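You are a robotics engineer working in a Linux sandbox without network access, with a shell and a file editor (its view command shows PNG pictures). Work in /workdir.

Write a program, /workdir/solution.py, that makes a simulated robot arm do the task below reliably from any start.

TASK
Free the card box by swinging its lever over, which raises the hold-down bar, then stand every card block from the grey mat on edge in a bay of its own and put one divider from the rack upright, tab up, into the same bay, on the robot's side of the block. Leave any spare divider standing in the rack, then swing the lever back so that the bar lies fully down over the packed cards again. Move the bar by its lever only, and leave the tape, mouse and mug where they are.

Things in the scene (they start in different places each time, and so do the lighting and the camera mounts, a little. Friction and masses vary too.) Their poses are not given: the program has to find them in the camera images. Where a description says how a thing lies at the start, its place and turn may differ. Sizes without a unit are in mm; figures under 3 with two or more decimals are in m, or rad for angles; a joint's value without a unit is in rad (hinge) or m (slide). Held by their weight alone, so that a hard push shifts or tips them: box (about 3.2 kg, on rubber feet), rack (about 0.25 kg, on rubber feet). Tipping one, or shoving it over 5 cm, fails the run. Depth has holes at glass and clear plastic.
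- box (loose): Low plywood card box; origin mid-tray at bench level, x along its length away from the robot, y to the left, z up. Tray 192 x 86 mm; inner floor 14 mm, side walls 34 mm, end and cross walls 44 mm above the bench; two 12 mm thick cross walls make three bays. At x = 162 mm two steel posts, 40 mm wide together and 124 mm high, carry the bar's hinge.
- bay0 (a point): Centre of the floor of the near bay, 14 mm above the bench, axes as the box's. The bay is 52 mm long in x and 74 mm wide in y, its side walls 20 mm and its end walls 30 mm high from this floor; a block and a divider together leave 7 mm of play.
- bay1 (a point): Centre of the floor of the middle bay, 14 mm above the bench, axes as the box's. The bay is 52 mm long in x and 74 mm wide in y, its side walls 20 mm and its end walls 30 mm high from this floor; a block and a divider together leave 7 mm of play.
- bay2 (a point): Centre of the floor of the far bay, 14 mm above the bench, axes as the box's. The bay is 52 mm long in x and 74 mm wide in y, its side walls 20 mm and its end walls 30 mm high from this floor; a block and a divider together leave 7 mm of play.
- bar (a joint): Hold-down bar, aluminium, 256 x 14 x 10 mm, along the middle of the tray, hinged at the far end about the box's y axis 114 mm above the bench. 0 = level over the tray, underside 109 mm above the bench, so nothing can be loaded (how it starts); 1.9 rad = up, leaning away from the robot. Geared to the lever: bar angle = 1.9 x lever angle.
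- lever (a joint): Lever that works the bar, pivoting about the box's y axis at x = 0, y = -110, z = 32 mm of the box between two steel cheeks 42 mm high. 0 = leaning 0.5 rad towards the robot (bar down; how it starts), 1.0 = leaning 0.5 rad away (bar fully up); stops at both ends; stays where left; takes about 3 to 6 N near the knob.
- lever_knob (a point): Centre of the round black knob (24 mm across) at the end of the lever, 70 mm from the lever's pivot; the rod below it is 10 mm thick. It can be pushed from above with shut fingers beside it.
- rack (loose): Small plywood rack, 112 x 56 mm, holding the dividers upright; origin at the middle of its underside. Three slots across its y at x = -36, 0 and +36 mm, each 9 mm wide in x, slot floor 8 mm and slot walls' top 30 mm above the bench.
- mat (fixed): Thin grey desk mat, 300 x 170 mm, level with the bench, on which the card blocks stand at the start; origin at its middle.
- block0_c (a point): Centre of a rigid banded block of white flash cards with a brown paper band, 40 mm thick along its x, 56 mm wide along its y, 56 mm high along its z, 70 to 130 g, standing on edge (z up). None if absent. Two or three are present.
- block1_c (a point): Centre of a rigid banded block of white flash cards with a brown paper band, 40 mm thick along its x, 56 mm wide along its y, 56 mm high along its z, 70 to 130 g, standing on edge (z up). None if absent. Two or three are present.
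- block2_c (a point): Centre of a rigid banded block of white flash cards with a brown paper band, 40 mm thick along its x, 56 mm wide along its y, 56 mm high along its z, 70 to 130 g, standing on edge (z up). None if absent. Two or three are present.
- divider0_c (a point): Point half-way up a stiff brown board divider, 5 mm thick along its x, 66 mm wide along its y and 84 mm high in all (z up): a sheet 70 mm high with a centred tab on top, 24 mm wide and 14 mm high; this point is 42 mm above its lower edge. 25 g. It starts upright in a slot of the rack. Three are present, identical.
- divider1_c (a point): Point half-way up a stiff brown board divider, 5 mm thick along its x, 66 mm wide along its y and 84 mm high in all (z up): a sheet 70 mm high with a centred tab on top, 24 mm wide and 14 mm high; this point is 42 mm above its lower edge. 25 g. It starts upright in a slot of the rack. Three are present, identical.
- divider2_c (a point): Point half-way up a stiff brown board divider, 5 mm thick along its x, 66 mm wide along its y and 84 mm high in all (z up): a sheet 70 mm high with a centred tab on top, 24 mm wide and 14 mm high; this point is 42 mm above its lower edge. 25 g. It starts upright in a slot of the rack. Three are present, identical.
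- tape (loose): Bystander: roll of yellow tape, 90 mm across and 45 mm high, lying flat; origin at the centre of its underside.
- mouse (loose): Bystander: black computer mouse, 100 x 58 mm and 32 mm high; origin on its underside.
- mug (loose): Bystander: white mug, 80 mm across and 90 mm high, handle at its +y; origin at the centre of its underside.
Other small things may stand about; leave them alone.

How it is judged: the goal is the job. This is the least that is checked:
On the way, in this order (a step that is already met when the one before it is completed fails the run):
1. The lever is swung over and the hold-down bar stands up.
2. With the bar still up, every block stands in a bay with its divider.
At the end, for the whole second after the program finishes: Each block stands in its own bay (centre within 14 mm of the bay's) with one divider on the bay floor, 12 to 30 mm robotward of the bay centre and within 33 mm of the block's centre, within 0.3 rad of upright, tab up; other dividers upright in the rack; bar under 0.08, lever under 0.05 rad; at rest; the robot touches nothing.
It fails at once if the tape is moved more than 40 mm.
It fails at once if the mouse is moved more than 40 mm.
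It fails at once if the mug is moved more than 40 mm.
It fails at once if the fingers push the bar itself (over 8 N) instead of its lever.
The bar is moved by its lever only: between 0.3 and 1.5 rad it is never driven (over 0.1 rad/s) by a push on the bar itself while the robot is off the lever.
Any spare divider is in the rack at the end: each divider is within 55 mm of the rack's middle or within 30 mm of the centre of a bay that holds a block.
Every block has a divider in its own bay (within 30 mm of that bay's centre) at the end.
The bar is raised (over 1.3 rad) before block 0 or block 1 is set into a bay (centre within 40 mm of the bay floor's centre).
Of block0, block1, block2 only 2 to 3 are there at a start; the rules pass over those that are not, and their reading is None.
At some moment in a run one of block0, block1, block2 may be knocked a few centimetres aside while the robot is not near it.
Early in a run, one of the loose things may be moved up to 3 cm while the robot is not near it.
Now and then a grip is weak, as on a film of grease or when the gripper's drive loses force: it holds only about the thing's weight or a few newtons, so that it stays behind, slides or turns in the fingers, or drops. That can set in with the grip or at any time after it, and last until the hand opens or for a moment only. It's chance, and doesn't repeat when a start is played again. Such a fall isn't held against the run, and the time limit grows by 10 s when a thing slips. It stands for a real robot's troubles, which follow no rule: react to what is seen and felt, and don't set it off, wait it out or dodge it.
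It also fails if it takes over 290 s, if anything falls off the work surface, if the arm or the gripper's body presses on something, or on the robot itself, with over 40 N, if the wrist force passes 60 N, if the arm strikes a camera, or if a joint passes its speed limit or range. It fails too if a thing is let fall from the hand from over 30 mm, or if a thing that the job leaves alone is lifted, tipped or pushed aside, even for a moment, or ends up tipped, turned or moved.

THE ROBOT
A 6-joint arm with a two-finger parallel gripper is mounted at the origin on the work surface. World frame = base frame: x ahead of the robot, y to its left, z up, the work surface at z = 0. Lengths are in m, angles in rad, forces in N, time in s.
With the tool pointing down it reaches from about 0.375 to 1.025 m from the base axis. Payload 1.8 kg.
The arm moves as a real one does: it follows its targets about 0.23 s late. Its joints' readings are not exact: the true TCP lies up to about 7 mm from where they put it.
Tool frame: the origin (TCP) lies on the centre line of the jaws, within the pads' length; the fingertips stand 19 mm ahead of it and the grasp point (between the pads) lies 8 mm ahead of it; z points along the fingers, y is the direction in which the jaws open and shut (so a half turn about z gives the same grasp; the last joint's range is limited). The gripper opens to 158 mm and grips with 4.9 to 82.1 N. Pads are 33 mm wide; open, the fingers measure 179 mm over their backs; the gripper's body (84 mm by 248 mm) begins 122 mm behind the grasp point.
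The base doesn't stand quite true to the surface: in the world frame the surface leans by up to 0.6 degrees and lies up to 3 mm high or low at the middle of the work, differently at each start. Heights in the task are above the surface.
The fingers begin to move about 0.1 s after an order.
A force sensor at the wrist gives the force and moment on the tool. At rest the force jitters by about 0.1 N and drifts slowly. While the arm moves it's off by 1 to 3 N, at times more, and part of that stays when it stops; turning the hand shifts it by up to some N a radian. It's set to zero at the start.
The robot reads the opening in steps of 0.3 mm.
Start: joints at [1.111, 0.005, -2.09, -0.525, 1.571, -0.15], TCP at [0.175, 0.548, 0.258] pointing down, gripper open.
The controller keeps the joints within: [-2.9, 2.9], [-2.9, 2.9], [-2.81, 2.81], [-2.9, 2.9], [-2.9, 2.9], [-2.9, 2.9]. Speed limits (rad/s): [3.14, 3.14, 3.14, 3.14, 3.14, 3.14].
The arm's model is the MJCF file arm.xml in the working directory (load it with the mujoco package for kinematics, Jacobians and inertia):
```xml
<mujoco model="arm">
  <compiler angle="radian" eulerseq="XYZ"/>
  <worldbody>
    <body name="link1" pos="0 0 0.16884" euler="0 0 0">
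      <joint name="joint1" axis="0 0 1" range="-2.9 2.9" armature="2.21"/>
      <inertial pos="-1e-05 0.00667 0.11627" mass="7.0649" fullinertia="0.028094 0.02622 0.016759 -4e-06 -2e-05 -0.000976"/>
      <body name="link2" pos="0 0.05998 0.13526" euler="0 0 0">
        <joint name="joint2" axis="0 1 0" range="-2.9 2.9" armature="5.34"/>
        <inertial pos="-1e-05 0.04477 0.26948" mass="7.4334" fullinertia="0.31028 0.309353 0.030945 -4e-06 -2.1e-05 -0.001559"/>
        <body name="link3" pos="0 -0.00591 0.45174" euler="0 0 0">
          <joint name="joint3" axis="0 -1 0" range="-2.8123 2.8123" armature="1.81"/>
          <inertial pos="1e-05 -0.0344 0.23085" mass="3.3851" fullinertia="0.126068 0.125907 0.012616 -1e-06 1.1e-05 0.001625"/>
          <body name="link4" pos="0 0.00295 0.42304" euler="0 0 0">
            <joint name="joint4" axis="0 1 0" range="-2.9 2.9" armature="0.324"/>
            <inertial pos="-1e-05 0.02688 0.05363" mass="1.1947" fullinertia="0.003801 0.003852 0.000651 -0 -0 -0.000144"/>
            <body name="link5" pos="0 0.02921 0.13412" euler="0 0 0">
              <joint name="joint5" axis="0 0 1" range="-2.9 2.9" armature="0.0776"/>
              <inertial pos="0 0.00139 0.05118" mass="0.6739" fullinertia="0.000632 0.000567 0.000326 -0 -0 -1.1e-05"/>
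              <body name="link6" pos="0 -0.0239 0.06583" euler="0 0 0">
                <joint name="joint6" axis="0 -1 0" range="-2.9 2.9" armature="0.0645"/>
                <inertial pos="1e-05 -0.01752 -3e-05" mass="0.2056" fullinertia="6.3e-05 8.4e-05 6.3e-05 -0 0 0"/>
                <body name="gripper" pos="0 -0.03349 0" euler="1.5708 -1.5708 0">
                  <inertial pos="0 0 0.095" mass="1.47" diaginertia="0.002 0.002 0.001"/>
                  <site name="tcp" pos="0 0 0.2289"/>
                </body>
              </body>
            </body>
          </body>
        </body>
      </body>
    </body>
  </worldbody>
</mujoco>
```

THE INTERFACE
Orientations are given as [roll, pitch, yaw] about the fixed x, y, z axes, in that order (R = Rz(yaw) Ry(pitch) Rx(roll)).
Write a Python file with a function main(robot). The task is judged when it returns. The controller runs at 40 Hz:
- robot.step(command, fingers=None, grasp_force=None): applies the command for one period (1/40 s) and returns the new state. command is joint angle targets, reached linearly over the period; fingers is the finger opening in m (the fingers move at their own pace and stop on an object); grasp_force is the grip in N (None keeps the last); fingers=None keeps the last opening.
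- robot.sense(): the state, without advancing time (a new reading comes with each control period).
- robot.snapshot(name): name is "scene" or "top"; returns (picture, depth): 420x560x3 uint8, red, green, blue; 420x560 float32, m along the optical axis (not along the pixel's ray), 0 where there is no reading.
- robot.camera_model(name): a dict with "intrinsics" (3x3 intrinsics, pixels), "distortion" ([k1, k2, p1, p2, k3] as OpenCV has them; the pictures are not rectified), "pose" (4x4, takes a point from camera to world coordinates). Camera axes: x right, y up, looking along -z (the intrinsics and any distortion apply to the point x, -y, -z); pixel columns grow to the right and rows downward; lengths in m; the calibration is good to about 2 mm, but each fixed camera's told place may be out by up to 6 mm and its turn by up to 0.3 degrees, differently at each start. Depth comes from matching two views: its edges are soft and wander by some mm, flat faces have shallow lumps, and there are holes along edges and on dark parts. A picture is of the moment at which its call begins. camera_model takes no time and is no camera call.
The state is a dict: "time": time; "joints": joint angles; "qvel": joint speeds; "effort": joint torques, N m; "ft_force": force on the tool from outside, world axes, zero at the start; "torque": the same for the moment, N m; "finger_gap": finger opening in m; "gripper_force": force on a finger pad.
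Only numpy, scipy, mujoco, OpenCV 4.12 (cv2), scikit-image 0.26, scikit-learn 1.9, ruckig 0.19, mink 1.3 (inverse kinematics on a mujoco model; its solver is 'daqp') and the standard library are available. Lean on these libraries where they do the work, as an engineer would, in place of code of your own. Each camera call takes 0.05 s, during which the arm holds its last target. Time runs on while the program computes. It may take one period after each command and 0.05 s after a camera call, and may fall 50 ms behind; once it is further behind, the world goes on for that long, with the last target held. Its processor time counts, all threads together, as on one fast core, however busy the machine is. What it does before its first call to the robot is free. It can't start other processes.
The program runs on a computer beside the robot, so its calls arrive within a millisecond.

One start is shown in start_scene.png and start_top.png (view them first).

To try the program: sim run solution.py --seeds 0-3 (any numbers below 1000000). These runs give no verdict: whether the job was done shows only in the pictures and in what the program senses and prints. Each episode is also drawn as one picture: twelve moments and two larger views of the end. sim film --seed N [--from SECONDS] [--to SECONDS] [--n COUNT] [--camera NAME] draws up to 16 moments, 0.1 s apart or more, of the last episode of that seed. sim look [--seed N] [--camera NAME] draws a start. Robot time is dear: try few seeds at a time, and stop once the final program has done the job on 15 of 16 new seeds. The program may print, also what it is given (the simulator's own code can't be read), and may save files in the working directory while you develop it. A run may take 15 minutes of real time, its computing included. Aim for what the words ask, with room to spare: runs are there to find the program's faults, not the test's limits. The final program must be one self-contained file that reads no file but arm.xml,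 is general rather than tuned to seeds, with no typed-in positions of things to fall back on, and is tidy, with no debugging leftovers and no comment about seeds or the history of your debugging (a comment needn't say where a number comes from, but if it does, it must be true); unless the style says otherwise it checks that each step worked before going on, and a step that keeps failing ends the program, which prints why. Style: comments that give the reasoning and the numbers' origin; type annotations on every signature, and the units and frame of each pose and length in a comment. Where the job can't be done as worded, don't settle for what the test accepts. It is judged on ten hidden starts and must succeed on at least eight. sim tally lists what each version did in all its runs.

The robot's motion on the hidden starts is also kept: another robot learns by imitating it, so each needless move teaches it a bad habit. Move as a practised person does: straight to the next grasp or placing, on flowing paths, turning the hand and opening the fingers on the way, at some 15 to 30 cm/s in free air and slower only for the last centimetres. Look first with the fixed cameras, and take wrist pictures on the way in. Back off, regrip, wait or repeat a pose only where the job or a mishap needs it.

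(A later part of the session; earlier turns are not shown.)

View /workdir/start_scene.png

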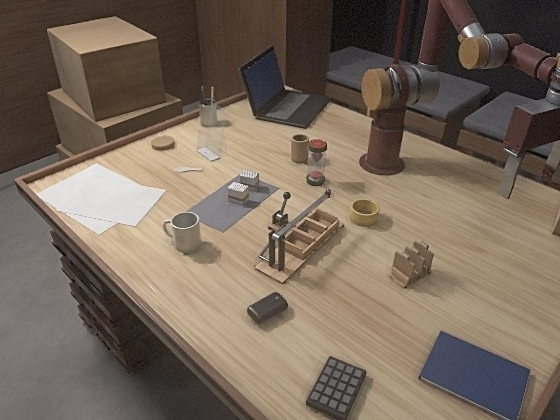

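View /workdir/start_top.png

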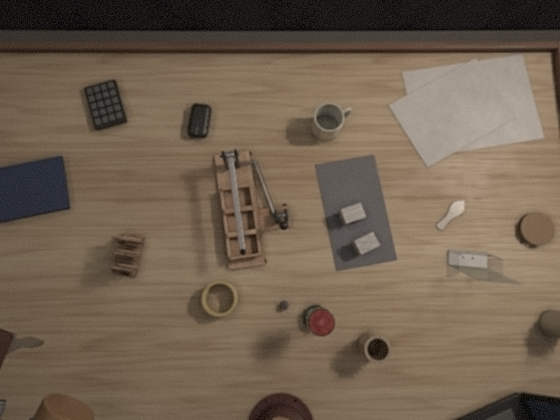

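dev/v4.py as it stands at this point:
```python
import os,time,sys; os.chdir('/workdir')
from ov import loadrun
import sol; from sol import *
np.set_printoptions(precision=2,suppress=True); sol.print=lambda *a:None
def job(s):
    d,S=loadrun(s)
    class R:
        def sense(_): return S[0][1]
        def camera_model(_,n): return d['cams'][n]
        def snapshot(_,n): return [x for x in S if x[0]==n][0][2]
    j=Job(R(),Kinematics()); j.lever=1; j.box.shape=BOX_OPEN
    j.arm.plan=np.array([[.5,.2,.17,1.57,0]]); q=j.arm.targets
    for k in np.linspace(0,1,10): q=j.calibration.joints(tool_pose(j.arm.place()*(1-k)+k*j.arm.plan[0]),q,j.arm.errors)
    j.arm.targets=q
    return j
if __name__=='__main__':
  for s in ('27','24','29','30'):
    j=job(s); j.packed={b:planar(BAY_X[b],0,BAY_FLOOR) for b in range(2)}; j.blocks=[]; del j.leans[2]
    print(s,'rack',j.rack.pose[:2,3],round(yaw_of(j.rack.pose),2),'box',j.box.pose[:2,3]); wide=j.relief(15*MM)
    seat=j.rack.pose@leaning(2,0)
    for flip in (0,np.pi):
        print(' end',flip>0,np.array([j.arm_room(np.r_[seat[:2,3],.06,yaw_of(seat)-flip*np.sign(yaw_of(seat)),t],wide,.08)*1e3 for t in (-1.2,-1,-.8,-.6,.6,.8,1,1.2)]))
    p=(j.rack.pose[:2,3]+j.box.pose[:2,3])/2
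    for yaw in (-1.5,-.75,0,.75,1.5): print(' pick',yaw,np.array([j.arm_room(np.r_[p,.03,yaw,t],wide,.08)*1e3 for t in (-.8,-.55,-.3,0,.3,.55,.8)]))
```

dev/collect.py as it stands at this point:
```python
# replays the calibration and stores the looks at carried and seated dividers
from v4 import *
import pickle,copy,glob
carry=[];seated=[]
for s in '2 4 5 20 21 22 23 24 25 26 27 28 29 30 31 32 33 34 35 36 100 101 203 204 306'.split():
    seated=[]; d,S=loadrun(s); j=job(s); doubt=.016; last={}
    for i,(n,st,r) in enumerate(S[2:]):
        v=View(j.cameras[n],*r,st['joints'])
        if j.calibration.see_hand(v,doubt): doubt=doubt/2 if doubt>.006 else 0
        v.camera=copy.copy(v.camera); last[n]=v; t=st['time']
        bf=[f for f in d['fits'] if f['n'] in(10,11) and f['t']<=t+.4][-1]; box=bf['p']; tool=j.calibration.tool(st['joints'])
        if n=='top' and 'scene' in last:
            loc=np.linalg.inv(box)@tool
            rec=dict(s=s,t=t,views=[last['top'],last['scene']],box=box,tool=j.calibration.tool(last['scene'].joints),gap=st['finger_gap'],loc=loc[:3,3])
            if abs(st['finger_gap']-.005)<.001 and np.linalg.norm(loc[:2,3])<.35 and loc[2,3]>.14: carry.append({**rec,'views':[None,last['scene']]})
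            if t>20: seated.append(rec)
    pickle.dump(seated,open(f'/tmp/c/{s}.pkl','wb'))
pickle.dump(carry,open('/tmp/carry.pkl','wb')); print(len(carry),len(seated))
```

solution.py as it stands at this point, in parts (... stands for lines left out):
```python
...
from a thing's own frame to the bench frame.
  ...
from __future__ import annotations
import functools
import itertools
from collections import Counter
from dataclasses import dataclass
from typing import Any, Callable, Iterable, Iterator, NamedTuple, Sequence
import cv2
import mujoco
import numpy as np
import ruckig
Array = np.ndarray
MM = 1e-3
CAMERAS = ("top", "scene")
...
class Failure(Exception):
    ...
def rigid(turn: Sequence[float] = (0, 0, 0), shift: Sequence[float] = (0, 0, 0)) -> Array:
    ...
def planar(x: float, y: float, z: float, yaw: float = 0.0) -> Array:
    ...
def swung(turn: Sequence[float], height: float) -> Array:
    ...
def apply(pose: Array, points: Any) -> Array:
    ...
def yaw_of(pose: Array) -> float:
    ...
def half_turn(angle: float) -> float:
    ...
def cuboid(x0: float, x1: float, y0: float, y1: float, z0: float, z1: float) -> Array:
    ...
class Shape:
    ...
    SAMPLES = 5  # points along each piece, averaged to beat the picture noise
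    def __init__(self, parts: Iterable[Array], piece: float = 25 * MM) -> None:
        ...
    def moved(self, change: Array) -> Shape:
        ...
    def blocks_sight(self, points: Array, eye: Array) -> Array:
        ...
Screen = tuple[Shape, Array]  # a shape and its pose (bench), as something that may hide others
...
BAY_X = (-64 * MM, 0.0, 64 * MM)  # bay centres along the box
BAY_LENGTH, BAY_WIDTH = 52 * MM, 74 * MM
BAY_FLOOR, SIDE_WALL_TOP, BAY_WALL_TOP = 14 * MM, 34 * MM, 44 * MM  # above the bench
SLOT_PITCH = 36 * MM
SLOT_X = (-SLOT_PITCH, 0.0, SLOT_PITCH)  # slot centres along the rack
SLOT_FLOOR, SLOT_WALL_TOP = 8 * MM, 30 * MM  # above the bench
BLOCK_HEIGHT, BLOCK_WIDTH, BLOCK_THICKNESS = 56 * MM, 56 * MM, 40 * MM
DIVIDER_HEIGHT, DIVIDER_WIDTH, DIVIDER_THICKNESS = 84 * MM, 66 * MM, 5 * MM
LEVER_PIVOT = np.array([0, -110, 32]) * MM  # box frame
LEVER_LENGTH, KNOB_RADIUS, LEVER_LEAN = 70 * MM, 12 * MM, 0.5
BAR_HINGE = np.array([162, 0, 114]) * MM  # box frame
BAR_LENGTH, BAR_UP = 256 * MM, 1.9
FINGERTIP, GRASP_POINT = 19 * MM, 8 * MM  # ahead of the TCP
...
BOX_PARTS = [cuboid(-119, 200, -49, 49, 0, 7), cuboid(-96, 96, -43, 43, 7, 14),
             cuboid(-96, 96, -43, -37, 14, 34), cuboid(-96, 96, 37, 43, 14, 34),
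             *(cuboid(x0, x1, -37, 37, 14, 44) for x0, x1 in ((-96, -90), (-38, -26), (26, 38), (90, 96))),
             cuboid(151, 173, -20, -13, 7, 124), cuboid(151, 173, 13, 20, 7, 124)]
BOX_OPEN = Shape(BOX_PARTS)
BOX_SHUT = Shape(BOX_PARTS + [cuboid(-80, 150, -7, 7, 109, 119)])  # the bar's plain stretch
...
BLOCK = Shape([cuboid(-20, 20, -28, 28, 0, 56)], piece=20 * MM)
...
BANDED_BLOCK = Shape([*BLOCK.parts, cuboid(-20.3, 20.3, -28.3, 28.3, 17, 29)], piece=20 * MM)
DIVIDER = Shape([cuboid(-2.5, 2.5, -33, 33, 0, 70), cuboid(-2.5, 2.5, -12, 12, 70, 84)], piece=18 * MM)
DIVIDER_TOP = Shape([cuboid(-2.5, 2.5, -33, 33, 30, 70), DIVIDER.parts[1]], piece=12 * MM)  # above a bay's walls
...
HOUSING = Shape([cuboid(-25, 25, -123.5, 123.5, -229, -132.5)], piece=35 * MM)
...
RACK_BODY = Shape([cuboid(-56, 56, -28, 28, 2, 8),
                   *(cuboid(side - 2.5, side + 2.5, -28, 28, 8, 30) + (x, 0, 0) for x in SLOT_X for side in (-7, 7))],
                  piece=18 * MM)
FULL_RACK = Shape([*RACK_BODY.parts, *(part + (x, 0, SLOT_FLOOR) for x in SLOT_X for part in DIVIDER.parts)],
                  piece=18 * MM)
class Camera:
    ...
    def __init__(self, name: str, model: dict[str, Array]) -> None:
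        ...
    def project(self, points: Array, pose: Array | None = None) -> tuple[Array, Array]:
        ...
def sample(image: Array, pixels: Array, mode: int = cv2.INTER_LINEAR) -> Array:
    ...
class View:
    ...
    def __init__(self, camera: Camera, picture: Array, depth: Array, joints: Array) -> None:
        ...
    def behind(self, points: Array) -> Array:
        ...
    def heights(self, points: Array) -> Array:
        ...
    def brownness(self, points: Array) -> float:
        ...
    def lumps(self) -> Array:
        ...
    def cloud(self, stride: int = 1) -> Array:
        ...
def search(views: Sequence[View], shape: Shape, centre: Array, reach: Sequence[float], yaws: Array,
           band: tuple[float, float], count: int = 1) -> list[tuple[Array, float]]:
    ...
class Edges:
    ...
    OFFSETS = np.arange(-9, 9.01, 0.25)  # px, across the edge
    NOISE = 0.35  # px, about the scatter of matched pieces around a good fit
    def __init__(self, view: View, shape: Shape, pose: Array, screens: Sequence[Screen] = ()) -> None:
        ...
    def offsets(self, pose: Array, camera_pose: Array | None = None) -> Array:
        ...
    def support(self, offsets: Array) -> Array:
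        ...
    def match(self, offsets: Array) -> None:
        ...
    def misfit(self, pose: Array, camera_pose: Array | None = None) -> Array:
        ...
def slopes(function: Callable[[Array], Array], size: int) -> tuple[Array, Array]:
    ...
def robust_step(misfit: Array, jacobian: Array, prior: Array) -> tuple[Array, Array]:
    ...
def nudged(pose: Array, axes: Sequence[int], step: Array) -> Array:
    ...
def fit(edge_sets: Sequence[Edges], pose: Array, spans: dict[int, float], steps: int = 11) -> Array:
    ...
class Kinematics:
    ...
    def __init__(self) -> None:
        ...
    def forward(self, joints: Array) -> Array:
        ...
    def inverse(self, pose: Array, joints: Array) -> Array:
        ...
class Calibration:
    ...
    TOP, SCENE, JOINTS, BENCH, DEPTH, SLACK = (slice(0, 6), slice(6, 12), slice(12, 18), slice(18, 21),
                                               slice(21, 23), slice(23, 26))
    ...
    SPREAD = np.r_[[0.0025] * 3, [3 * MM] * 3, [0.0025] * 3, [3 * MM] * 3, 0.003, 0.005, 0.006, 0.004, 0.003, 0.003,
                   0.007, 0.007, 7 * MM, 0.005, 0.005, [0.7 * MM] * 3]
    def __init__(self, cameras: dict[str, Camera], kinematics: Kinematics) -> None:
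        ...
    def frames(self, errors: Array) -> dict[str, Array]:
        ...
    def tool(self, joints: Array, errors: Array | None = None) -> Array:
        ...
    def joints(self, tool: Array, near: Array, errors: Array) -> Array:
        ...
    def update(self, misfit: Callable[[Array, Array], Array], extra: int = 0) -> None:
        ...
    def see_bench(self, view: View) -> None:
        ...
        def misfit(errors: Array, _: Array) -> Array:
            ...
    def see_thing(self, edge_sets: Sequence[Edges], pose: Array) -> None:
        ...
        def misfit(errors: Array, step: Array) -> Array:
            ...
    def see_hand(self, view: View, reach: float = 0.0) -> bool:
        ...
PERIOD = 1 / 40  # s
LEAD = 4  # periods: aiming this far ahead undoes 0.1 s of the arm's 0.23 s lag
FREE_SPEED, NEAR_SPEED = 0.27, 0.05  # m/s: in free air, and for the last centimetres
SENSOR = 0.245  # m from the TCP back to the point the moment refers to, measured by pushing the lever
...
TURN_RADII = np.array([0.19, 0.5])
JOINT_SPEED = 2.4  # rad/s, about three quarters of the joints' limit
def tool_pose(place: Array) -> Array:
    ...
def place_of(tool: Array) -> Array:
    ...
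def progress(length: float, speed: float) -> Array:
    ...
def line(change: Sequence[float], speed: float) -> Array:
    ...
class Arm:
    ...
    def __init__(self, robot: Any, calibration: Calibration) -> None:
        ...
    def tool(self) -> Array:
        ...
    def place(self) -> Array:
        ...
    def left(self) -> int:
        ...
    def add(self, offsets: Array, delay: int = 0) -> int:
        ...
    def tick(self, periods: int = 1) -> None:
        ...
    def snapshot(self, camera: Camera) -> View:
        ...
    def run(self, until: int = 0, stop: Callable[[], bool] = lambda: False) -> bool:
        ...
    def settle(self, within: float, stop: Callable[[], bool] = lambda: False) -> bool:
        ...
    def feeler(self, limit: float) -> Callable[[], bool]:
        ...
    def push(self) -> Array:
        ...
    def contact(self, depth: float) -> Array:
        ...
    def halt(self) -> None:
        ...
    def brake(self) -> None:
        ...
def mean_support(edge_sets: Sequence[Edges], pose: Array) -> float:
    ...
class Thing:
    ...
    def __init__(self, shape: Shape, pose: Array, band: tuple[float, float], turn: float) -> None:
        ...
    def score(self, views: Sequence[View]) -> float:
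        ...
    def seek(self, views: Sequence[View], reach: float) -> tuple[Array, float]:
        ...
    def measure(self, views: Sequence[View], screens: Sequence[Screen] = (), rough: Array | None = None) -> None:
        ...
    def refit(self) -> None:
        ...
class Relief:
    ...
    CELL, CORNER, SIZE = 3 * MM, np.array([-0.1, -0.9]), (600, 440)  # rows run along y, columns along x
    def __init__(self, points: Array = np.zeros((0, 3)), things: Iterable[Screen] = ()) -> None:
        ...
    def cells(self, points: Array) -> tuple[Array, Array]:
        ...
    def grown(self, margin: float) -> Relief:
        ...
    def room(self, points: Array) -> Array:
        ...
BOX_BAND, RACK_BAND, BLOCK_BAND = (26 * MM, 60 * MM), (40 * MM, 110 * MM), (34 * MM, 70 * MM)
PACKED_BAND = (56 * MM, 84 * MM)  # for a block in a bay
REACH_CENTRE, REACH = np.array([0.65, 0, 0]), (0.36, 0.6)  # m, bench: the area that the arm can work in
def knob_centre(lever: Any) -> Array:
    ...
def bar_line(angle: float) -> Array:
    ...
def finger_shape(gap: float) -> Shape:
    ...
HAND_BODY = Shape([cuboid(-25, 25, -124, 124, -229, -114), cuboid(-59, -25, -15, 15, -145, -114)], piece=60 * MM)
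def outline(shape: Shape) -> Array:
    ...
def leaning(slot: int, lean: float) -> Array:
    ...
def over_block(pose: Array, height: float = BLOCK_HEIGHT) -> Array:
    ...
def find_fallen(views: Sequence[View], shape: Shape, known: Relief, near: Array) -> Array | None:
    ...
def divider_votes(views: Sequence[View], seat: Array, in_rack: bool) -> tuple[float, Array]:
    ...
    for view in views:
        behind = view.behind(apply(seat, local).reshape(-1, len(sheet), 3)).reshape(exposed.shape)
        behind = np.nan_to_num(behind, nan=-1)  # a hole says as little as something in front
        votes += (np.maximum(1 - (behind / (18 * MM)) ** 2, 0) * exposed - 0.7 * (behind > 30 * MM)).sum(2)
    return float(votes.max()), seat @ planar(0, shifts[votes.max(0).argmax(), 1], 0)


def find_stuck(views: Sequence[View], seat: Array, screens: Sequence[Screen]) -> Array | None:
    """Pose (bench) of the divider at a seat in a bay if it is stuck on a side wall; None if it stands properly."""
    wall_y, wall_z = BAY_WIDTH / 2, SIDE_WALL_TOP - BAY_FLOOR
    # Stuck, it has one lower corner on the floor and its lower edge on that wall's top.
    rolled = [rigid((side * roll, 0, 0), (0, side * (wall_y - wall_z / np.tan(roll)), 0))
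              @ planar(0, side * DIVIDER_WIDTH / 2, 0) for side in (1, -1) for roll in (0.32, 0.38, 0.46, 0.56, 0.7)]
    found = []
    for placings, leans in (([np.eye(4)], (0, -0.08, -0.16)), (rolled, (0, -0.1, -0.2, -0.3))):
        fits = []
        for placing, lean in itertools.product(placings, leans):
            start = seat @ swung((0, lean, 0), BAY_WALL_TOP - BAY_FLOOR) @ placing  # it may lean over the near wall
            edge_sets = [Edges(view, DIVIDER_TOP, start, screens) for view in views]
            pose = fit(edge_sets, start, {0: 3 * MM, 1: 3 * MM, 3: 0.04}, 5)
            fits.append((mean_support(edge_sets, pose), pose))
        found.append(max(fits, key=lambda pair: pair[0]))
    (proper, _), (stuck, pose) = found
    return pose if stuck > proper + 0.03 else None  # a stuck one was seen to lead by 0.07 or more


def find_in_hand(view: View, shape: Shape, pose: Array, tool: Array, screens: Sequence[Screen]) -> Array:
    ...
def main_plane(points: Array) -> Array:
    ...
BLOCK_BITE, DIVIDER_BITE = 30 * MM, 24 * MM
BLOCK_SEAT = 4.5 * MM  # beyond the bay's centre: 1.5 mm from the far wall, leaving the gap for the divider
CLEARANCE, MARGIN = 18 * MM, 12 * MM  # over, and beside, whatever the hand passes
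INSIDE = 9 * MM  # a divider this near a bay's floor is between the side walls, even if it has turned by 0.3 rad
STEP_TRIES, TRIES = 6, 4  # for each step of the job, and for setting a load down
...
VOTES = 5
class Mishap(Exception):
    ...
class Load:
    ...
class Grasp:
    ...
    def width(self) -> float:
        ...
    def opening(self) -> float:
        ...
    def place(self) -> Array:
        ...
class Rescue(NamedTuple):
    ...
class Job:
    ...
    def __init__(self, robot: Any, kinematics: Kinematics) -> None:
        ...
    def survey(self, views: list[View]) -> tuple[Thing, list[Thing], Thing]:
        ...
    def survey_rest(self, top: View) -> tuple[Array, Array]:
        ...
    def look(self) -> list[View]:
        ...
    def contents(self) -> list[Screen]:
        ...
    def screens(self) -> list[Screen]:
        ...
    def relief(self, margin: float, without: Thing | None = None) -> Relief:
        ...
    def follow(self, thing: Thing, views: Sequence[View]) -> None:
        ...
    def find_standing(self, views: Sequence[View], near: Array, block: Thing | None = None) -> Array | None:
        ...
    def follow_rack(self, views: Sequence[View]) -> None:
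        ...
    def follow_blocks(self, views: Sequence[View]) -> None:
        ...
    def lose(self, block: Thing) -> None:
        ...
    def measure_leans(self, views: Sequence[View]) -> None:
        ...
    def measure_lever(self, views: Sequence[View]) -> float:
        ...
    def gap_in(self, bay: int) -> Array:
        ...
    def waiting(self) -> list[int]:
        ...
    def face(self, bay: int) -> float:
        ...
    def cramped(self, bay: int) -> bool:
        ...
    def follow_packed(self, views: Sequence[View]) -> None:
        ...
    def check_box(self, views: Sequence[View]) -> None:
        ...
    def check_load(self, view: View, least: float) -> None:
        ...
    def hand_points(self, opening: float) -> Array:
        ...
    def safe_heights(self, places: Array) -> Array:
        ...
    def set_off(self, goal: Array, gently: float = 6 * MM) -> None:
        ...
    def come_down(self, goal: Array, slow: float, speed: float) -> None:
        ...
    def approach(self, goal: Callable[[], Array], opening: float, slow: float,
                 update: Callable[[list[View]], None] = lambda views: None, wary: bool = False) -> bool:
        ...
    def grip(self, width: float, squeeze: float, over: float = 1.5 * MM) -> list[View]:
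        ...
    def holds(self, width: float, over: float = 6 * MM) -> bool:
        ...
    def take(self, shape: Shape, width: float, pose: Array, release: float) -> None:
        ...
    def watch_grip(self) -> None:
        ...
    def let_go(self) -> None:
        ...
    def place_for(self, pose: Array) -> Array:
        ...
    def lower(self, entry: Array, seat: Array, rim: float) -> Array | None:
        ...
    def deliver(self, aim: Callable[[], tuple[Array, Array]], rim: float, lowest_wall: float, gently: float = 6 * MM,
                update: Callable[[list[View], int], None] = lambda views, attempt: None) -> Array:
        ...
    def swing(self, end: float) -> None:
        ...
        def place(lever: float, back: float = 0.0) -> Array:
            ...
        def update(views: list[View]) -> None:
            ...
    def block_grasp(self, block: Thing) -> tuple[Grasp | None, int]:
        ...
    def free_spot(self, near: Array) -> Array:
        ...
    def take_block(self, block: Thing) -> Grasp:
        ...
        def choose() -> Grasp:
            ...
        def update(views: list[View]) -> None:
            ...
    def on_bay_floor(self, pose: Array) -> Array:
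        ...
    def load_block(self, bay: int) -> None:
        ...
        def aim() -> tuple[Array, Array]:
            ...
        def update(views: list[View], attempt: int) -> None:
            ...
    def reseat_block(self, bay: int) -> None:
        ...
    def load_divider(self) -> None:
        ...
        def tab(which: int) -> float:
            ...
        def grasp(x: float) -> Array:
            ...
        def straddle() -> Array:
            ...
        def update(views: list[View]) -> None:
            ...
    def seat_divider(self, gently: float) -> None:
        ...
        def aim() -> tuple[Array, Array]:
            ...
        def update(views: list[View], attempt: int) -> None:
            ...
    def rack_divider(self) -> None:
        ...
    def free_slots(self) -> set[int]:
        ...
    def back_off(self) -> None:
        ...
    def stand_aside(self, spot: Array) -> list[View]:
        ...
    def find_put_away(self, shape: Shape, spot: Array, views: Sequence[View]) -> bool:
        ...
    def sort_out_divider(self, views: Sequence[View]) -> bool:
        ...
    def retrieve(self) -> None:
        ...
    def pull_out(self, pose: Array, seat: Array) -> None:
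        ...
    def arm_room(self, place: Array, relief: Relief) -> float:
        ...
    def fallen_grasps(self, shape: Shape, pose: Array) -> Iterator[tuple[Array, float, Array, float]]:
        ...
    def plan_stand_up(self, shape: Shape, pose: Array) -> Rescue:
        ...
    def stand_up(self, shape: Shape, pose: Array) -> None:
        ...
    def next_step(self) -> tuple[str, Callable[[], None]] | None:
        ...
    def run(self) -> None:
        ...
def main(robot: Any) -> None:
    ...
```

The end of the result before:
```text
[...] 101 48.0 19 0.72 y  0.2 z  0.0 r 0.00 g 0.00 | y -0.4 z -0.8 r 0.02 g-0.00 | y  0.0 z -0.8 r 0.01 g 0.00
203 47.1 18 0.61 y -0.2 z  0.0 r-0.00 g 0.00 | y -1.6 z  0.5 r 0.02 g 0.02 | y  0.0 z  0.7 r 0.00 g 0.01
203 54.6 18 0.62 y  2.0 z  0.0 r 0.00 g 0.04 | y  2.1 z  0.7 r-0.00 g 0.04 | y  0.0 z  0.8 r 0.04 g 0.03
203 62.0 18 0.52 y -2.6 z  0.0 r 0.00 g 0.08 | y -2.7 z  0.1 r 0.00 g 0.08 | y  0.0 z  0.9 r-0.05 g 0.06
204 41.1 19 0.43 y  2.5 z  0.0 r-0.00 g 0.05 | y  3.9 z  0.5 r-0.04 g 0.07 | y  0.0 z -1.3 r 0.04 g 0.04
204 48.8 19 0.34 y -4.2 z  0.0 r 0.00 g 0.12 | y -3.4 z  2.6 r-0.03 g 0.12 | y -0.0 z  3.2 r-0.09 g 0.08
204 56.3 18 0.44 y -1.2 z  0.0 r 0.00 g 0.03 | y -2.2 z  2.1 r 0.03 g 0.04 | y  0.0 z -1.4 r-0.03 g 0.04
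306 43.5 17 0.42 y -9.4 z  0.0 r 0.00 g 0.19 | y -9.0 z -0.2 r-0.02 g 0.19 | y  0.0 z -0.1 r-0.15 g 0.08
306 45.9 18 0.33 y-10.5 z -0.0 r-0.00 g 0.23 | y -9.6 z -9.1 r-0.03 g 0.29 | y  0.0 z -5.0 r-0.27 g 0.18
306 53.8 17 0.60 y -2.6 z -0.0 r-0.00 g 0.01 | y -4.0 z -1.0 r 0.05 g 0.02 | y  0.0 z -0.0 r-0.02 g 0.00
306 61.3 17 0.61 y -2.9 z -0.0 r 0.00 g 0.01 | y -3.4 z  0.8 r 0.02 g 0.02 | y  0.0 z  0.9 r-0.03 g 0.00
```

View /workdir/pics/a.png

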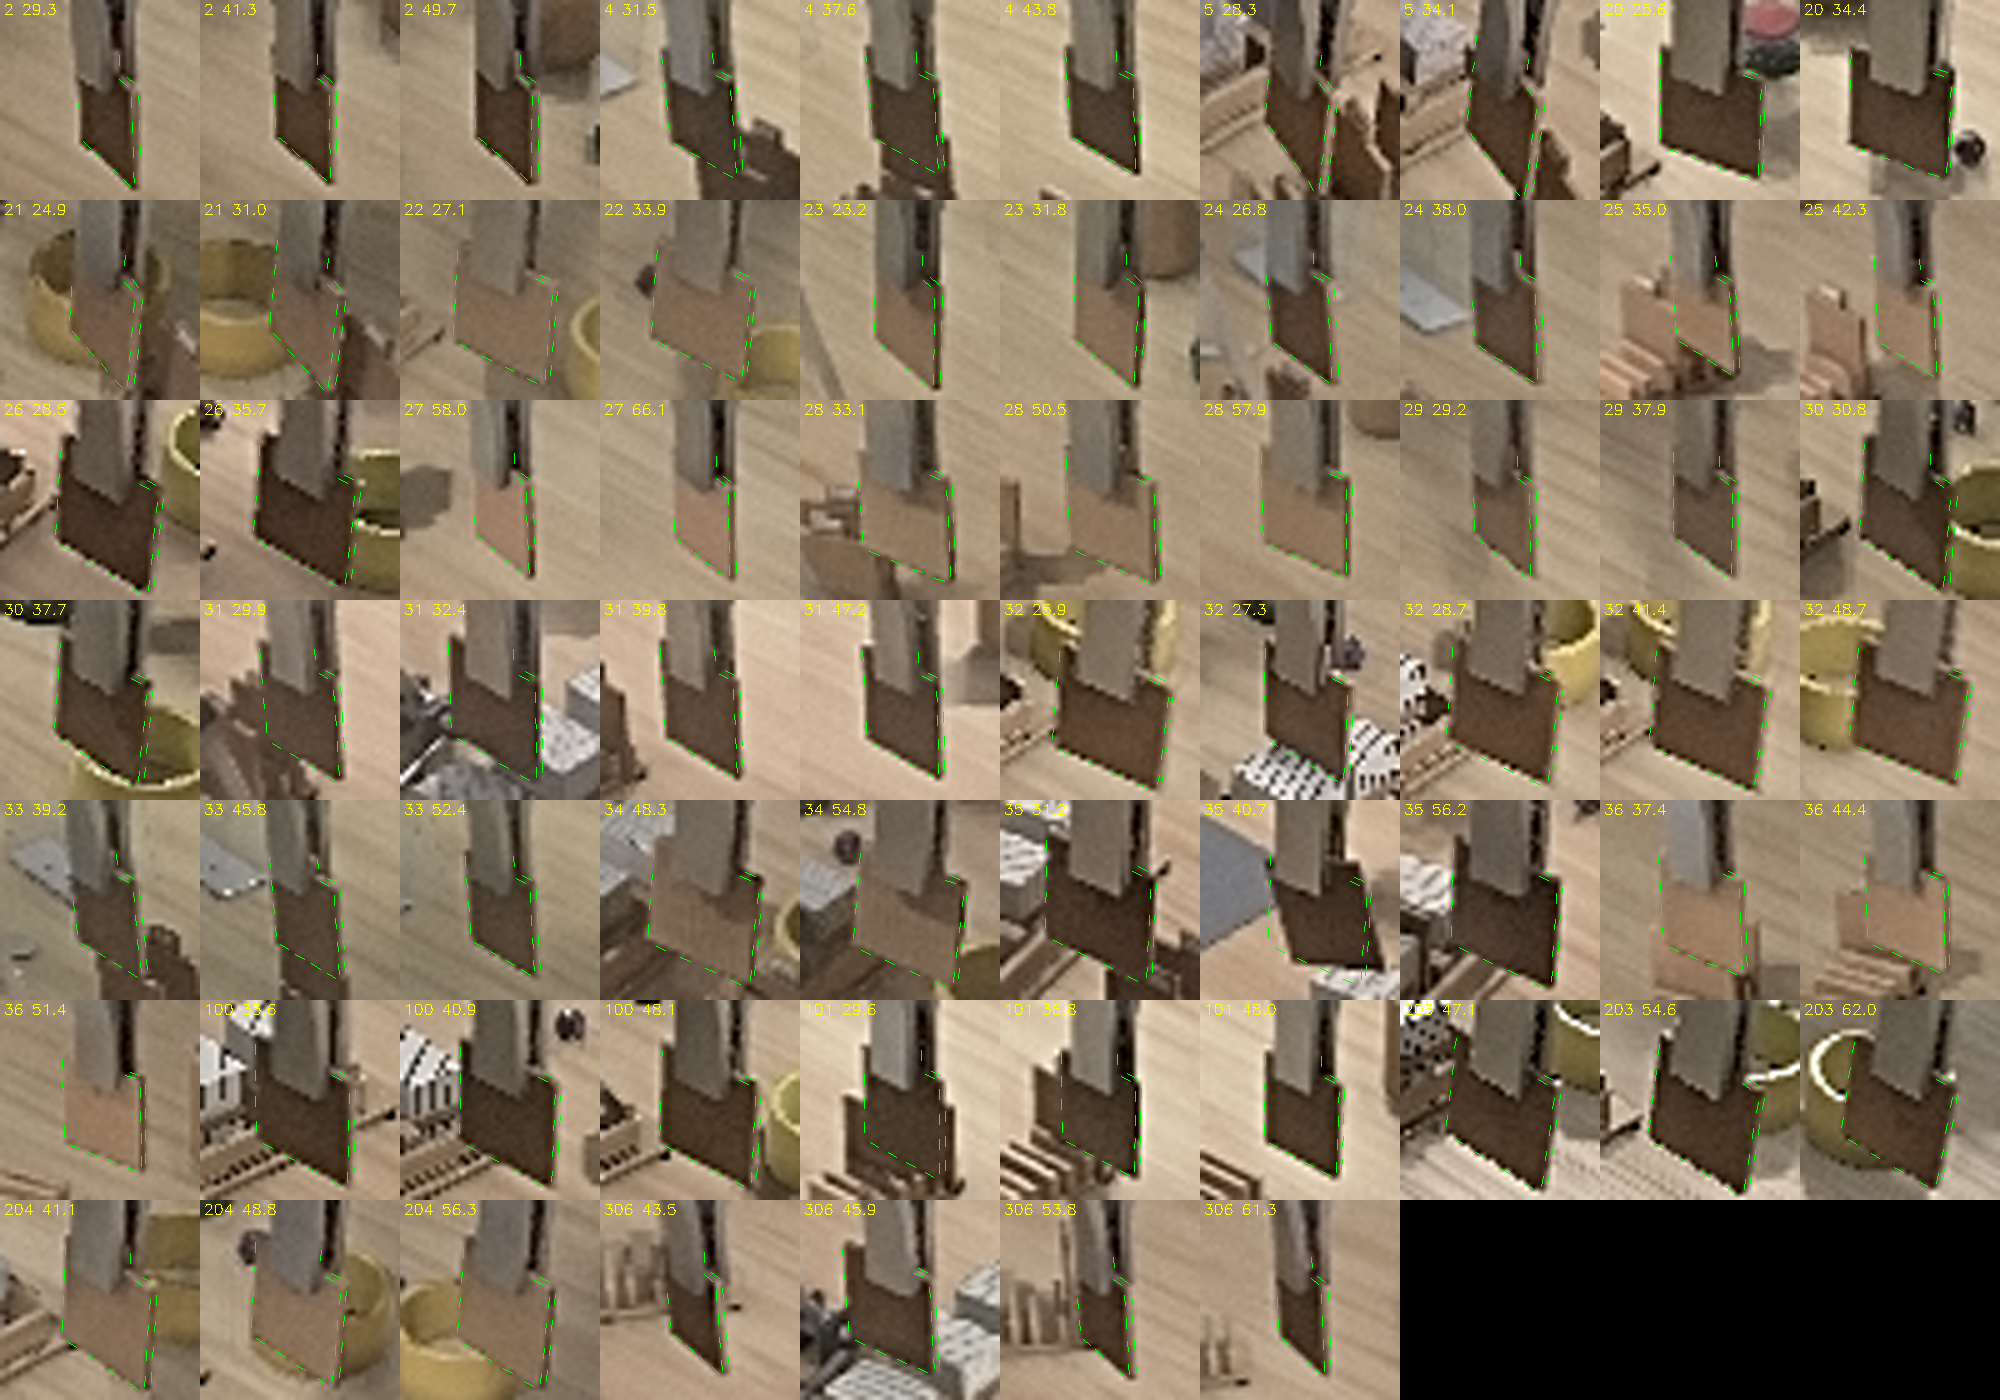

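```bash
cd /workdir/dev; cat > stuck.py <<'E'
from v4 import *
import pickle,inspect,time
src=inspect.getsource(find_stuck).replace('def find_stuck','def lead').replace('return pose if stuck > proper + 0.03 else None','return proper,stuck')
exec(src)
T=[]
for s in '2 4 5 20 21 22 23 24 25 26 27 28 29 30 31 32 33 34 35 36 100 101 203 204 306'.split():
    R=pickle.load(open(f'/tmp/c/{s}.pkl','rb')); nb=len(job(s).blocks); row={b:[] for b in range(nb)}
    for r in R[:-1]:
        if np.linalg.norm(r['loc'][:2])<.08 : continue
        box=r['box']; scr=[(BOX_OPEN,box)]+[(BLOCK,box@planar(BAY_X[b]+BLOCK_SEAT,0,BAY_FLOOR)) for b in range(nb)]
        here={b:box@planar(BAY_X[b]-.0198,0,BAY_FLOOR) for b in range(nb)}
        here={b:p for b,p in here.items() if divider_votes(r['views'],p,False)[0]>5}
        for b,p in here.items():
            t0=time.process_time(); a,c=lead(r['views'],p,scr+[(DIVIDER,q) for k,q in here.items() if k!=b]); T.append(time.process_time()-t0)
            row[b].append(f"{r['t']:.0f}:{a*100:.0f}{(c-a)*100:+.0f}")
    for b in row: print(s,b,' '.join(row[b]))
print(np.mean(T))
E
python stuck.py
```

```text
2 0 52:58-4
2 1 46:61-3 47:61-4 50:61-3 52:54-1
2 2 34:57-2 35:56-3 36:57-5 37:56-2 37:57-2 39:57-2 41:58-4 46:55-2 47:55-2 50:58-4 52:57-4
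4 0 46:52+2
4 1 41:57-4 42:54-3 44:51+0 46:50-10
4 2 35:51-1 36:51-3 38:49-3 41:47-4 42:48-2 44:43-1 46:46-2
5 0 36:33+3
5 1 33:48-5 34:51-9 36:62-10
20 0 36:50+9
20 1 30:56-7 32:58-9 34:57-6 36:51-5
21 0 33:36+3
21 1 28:54-5 30:53-3 31:52-4 33:49-9
22 0 36:38+0
22 1 31:52+0 32:53-1 34:52+0 36:45-5
23 0 34:53-0
23 1 27:56-4 29:55-3 32:56-4 34:50-3
24 0 40:54+0
24 1 30:56-4 32:53-4 34:55-5 35:55-6 35:55-6 36:54-4 38:51-1 40:53-7
25 0 44:48+4 47:50-1
25 1 39:55-7 40:56-7 42:56-7 44:57-13 47:52-2 47:52-5
26 0 38:55+4
26 1 32:54-4 34:67-11 36:52-5 38:56-7
27 0 68:52-4
27 1 62:58-3 64:54-0 66:58-4 68:53-8
28 0 60:46+4
28 1 54:53-1 56:52-1 58:54-3 60:50-1
28 2 37:54-1 38:59-4 40:57-4 41:52-1 46:56-2 49:57-3 51:59-4 54:58-4 56:56-2 58:57-4 60:51+1
29 0 40:52+1
29 1 33:54-3 36:54-2 38:56-5 40:57-9
30 0 40:62-6
30 1 34:62-9 35:57-8 38:63-11 40:57-11
31 0 49:50+9
31 1 44:54-7 45:53-6 47:50-4 49:52-7
31 2 36:52-5 38:49-4 40:46-2 44:45+1 45:49-1 47:47-0 49:48+0
32 0 51:62-5
32 1 45:53-8 47:64-7 49:52-3 51:58-5
33 0 55:59-4
33 1 49:54-3 51:57-4 52:55-3 55:52-6
33 2 43:56-2 44:57-4 46:55-2 49:57-4 51:57-5 52:54-2 55:58-6
34 0 57:54-4
34 1 53:46+2 55:48-0 57:48-11
35 0 58:60+0
35 1 35:50+2 36:49+3 36:47+9 37:47+12 46:45-0 47:54-2 53:62-14 55:49-3 56:62-12 58:60-14
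36 0 53:53-2
36 1 48:52-1 50:50+2 51:51+2 53:48-2
36 2 41:53+2 43:53+2 44:53+1 48:54-1 50:52+3 51:55+0 53:49+1
100 0 50:62-7
100 1 45:57-3 46:53+0 48:57-8 50:56-9
100 2 37:54-2 39:54-3 41:56-2 45:51+0 46:49+2 48:46+2 50:58-7
101 0 50:63-4
101 1 45:52-4 46:57-11 48:52-3 50:63-16
101 2 33:46-3 35:50-3 37:46-1 45:46-3 46:51-3 48:47-2 50:56-8
203 0 64:60+1
203 1 58:61-3 60:61-1 62:62-2 64:59-6
203 2 51:57-1 52:58-0 55:58-1 58:59-3 60:59-3 62:58-2 64:57-4
204 0 58:45-3
204 1 53:54+1 54:56-3 56:55-1 58:52-9
204 2 45:53+0 47:53+1 49:51+2 53:51+3 54:54-0 56:54-1 58:55-9
306 0 63:61-3
306 1 58:56-7 59:58-8 61:57-5 63:60-15
306 2 50:50-1 52:46+5 54:50+2 58:48+1 59:47+3 61:48+3 63:46+15
0.21985692142533927
```

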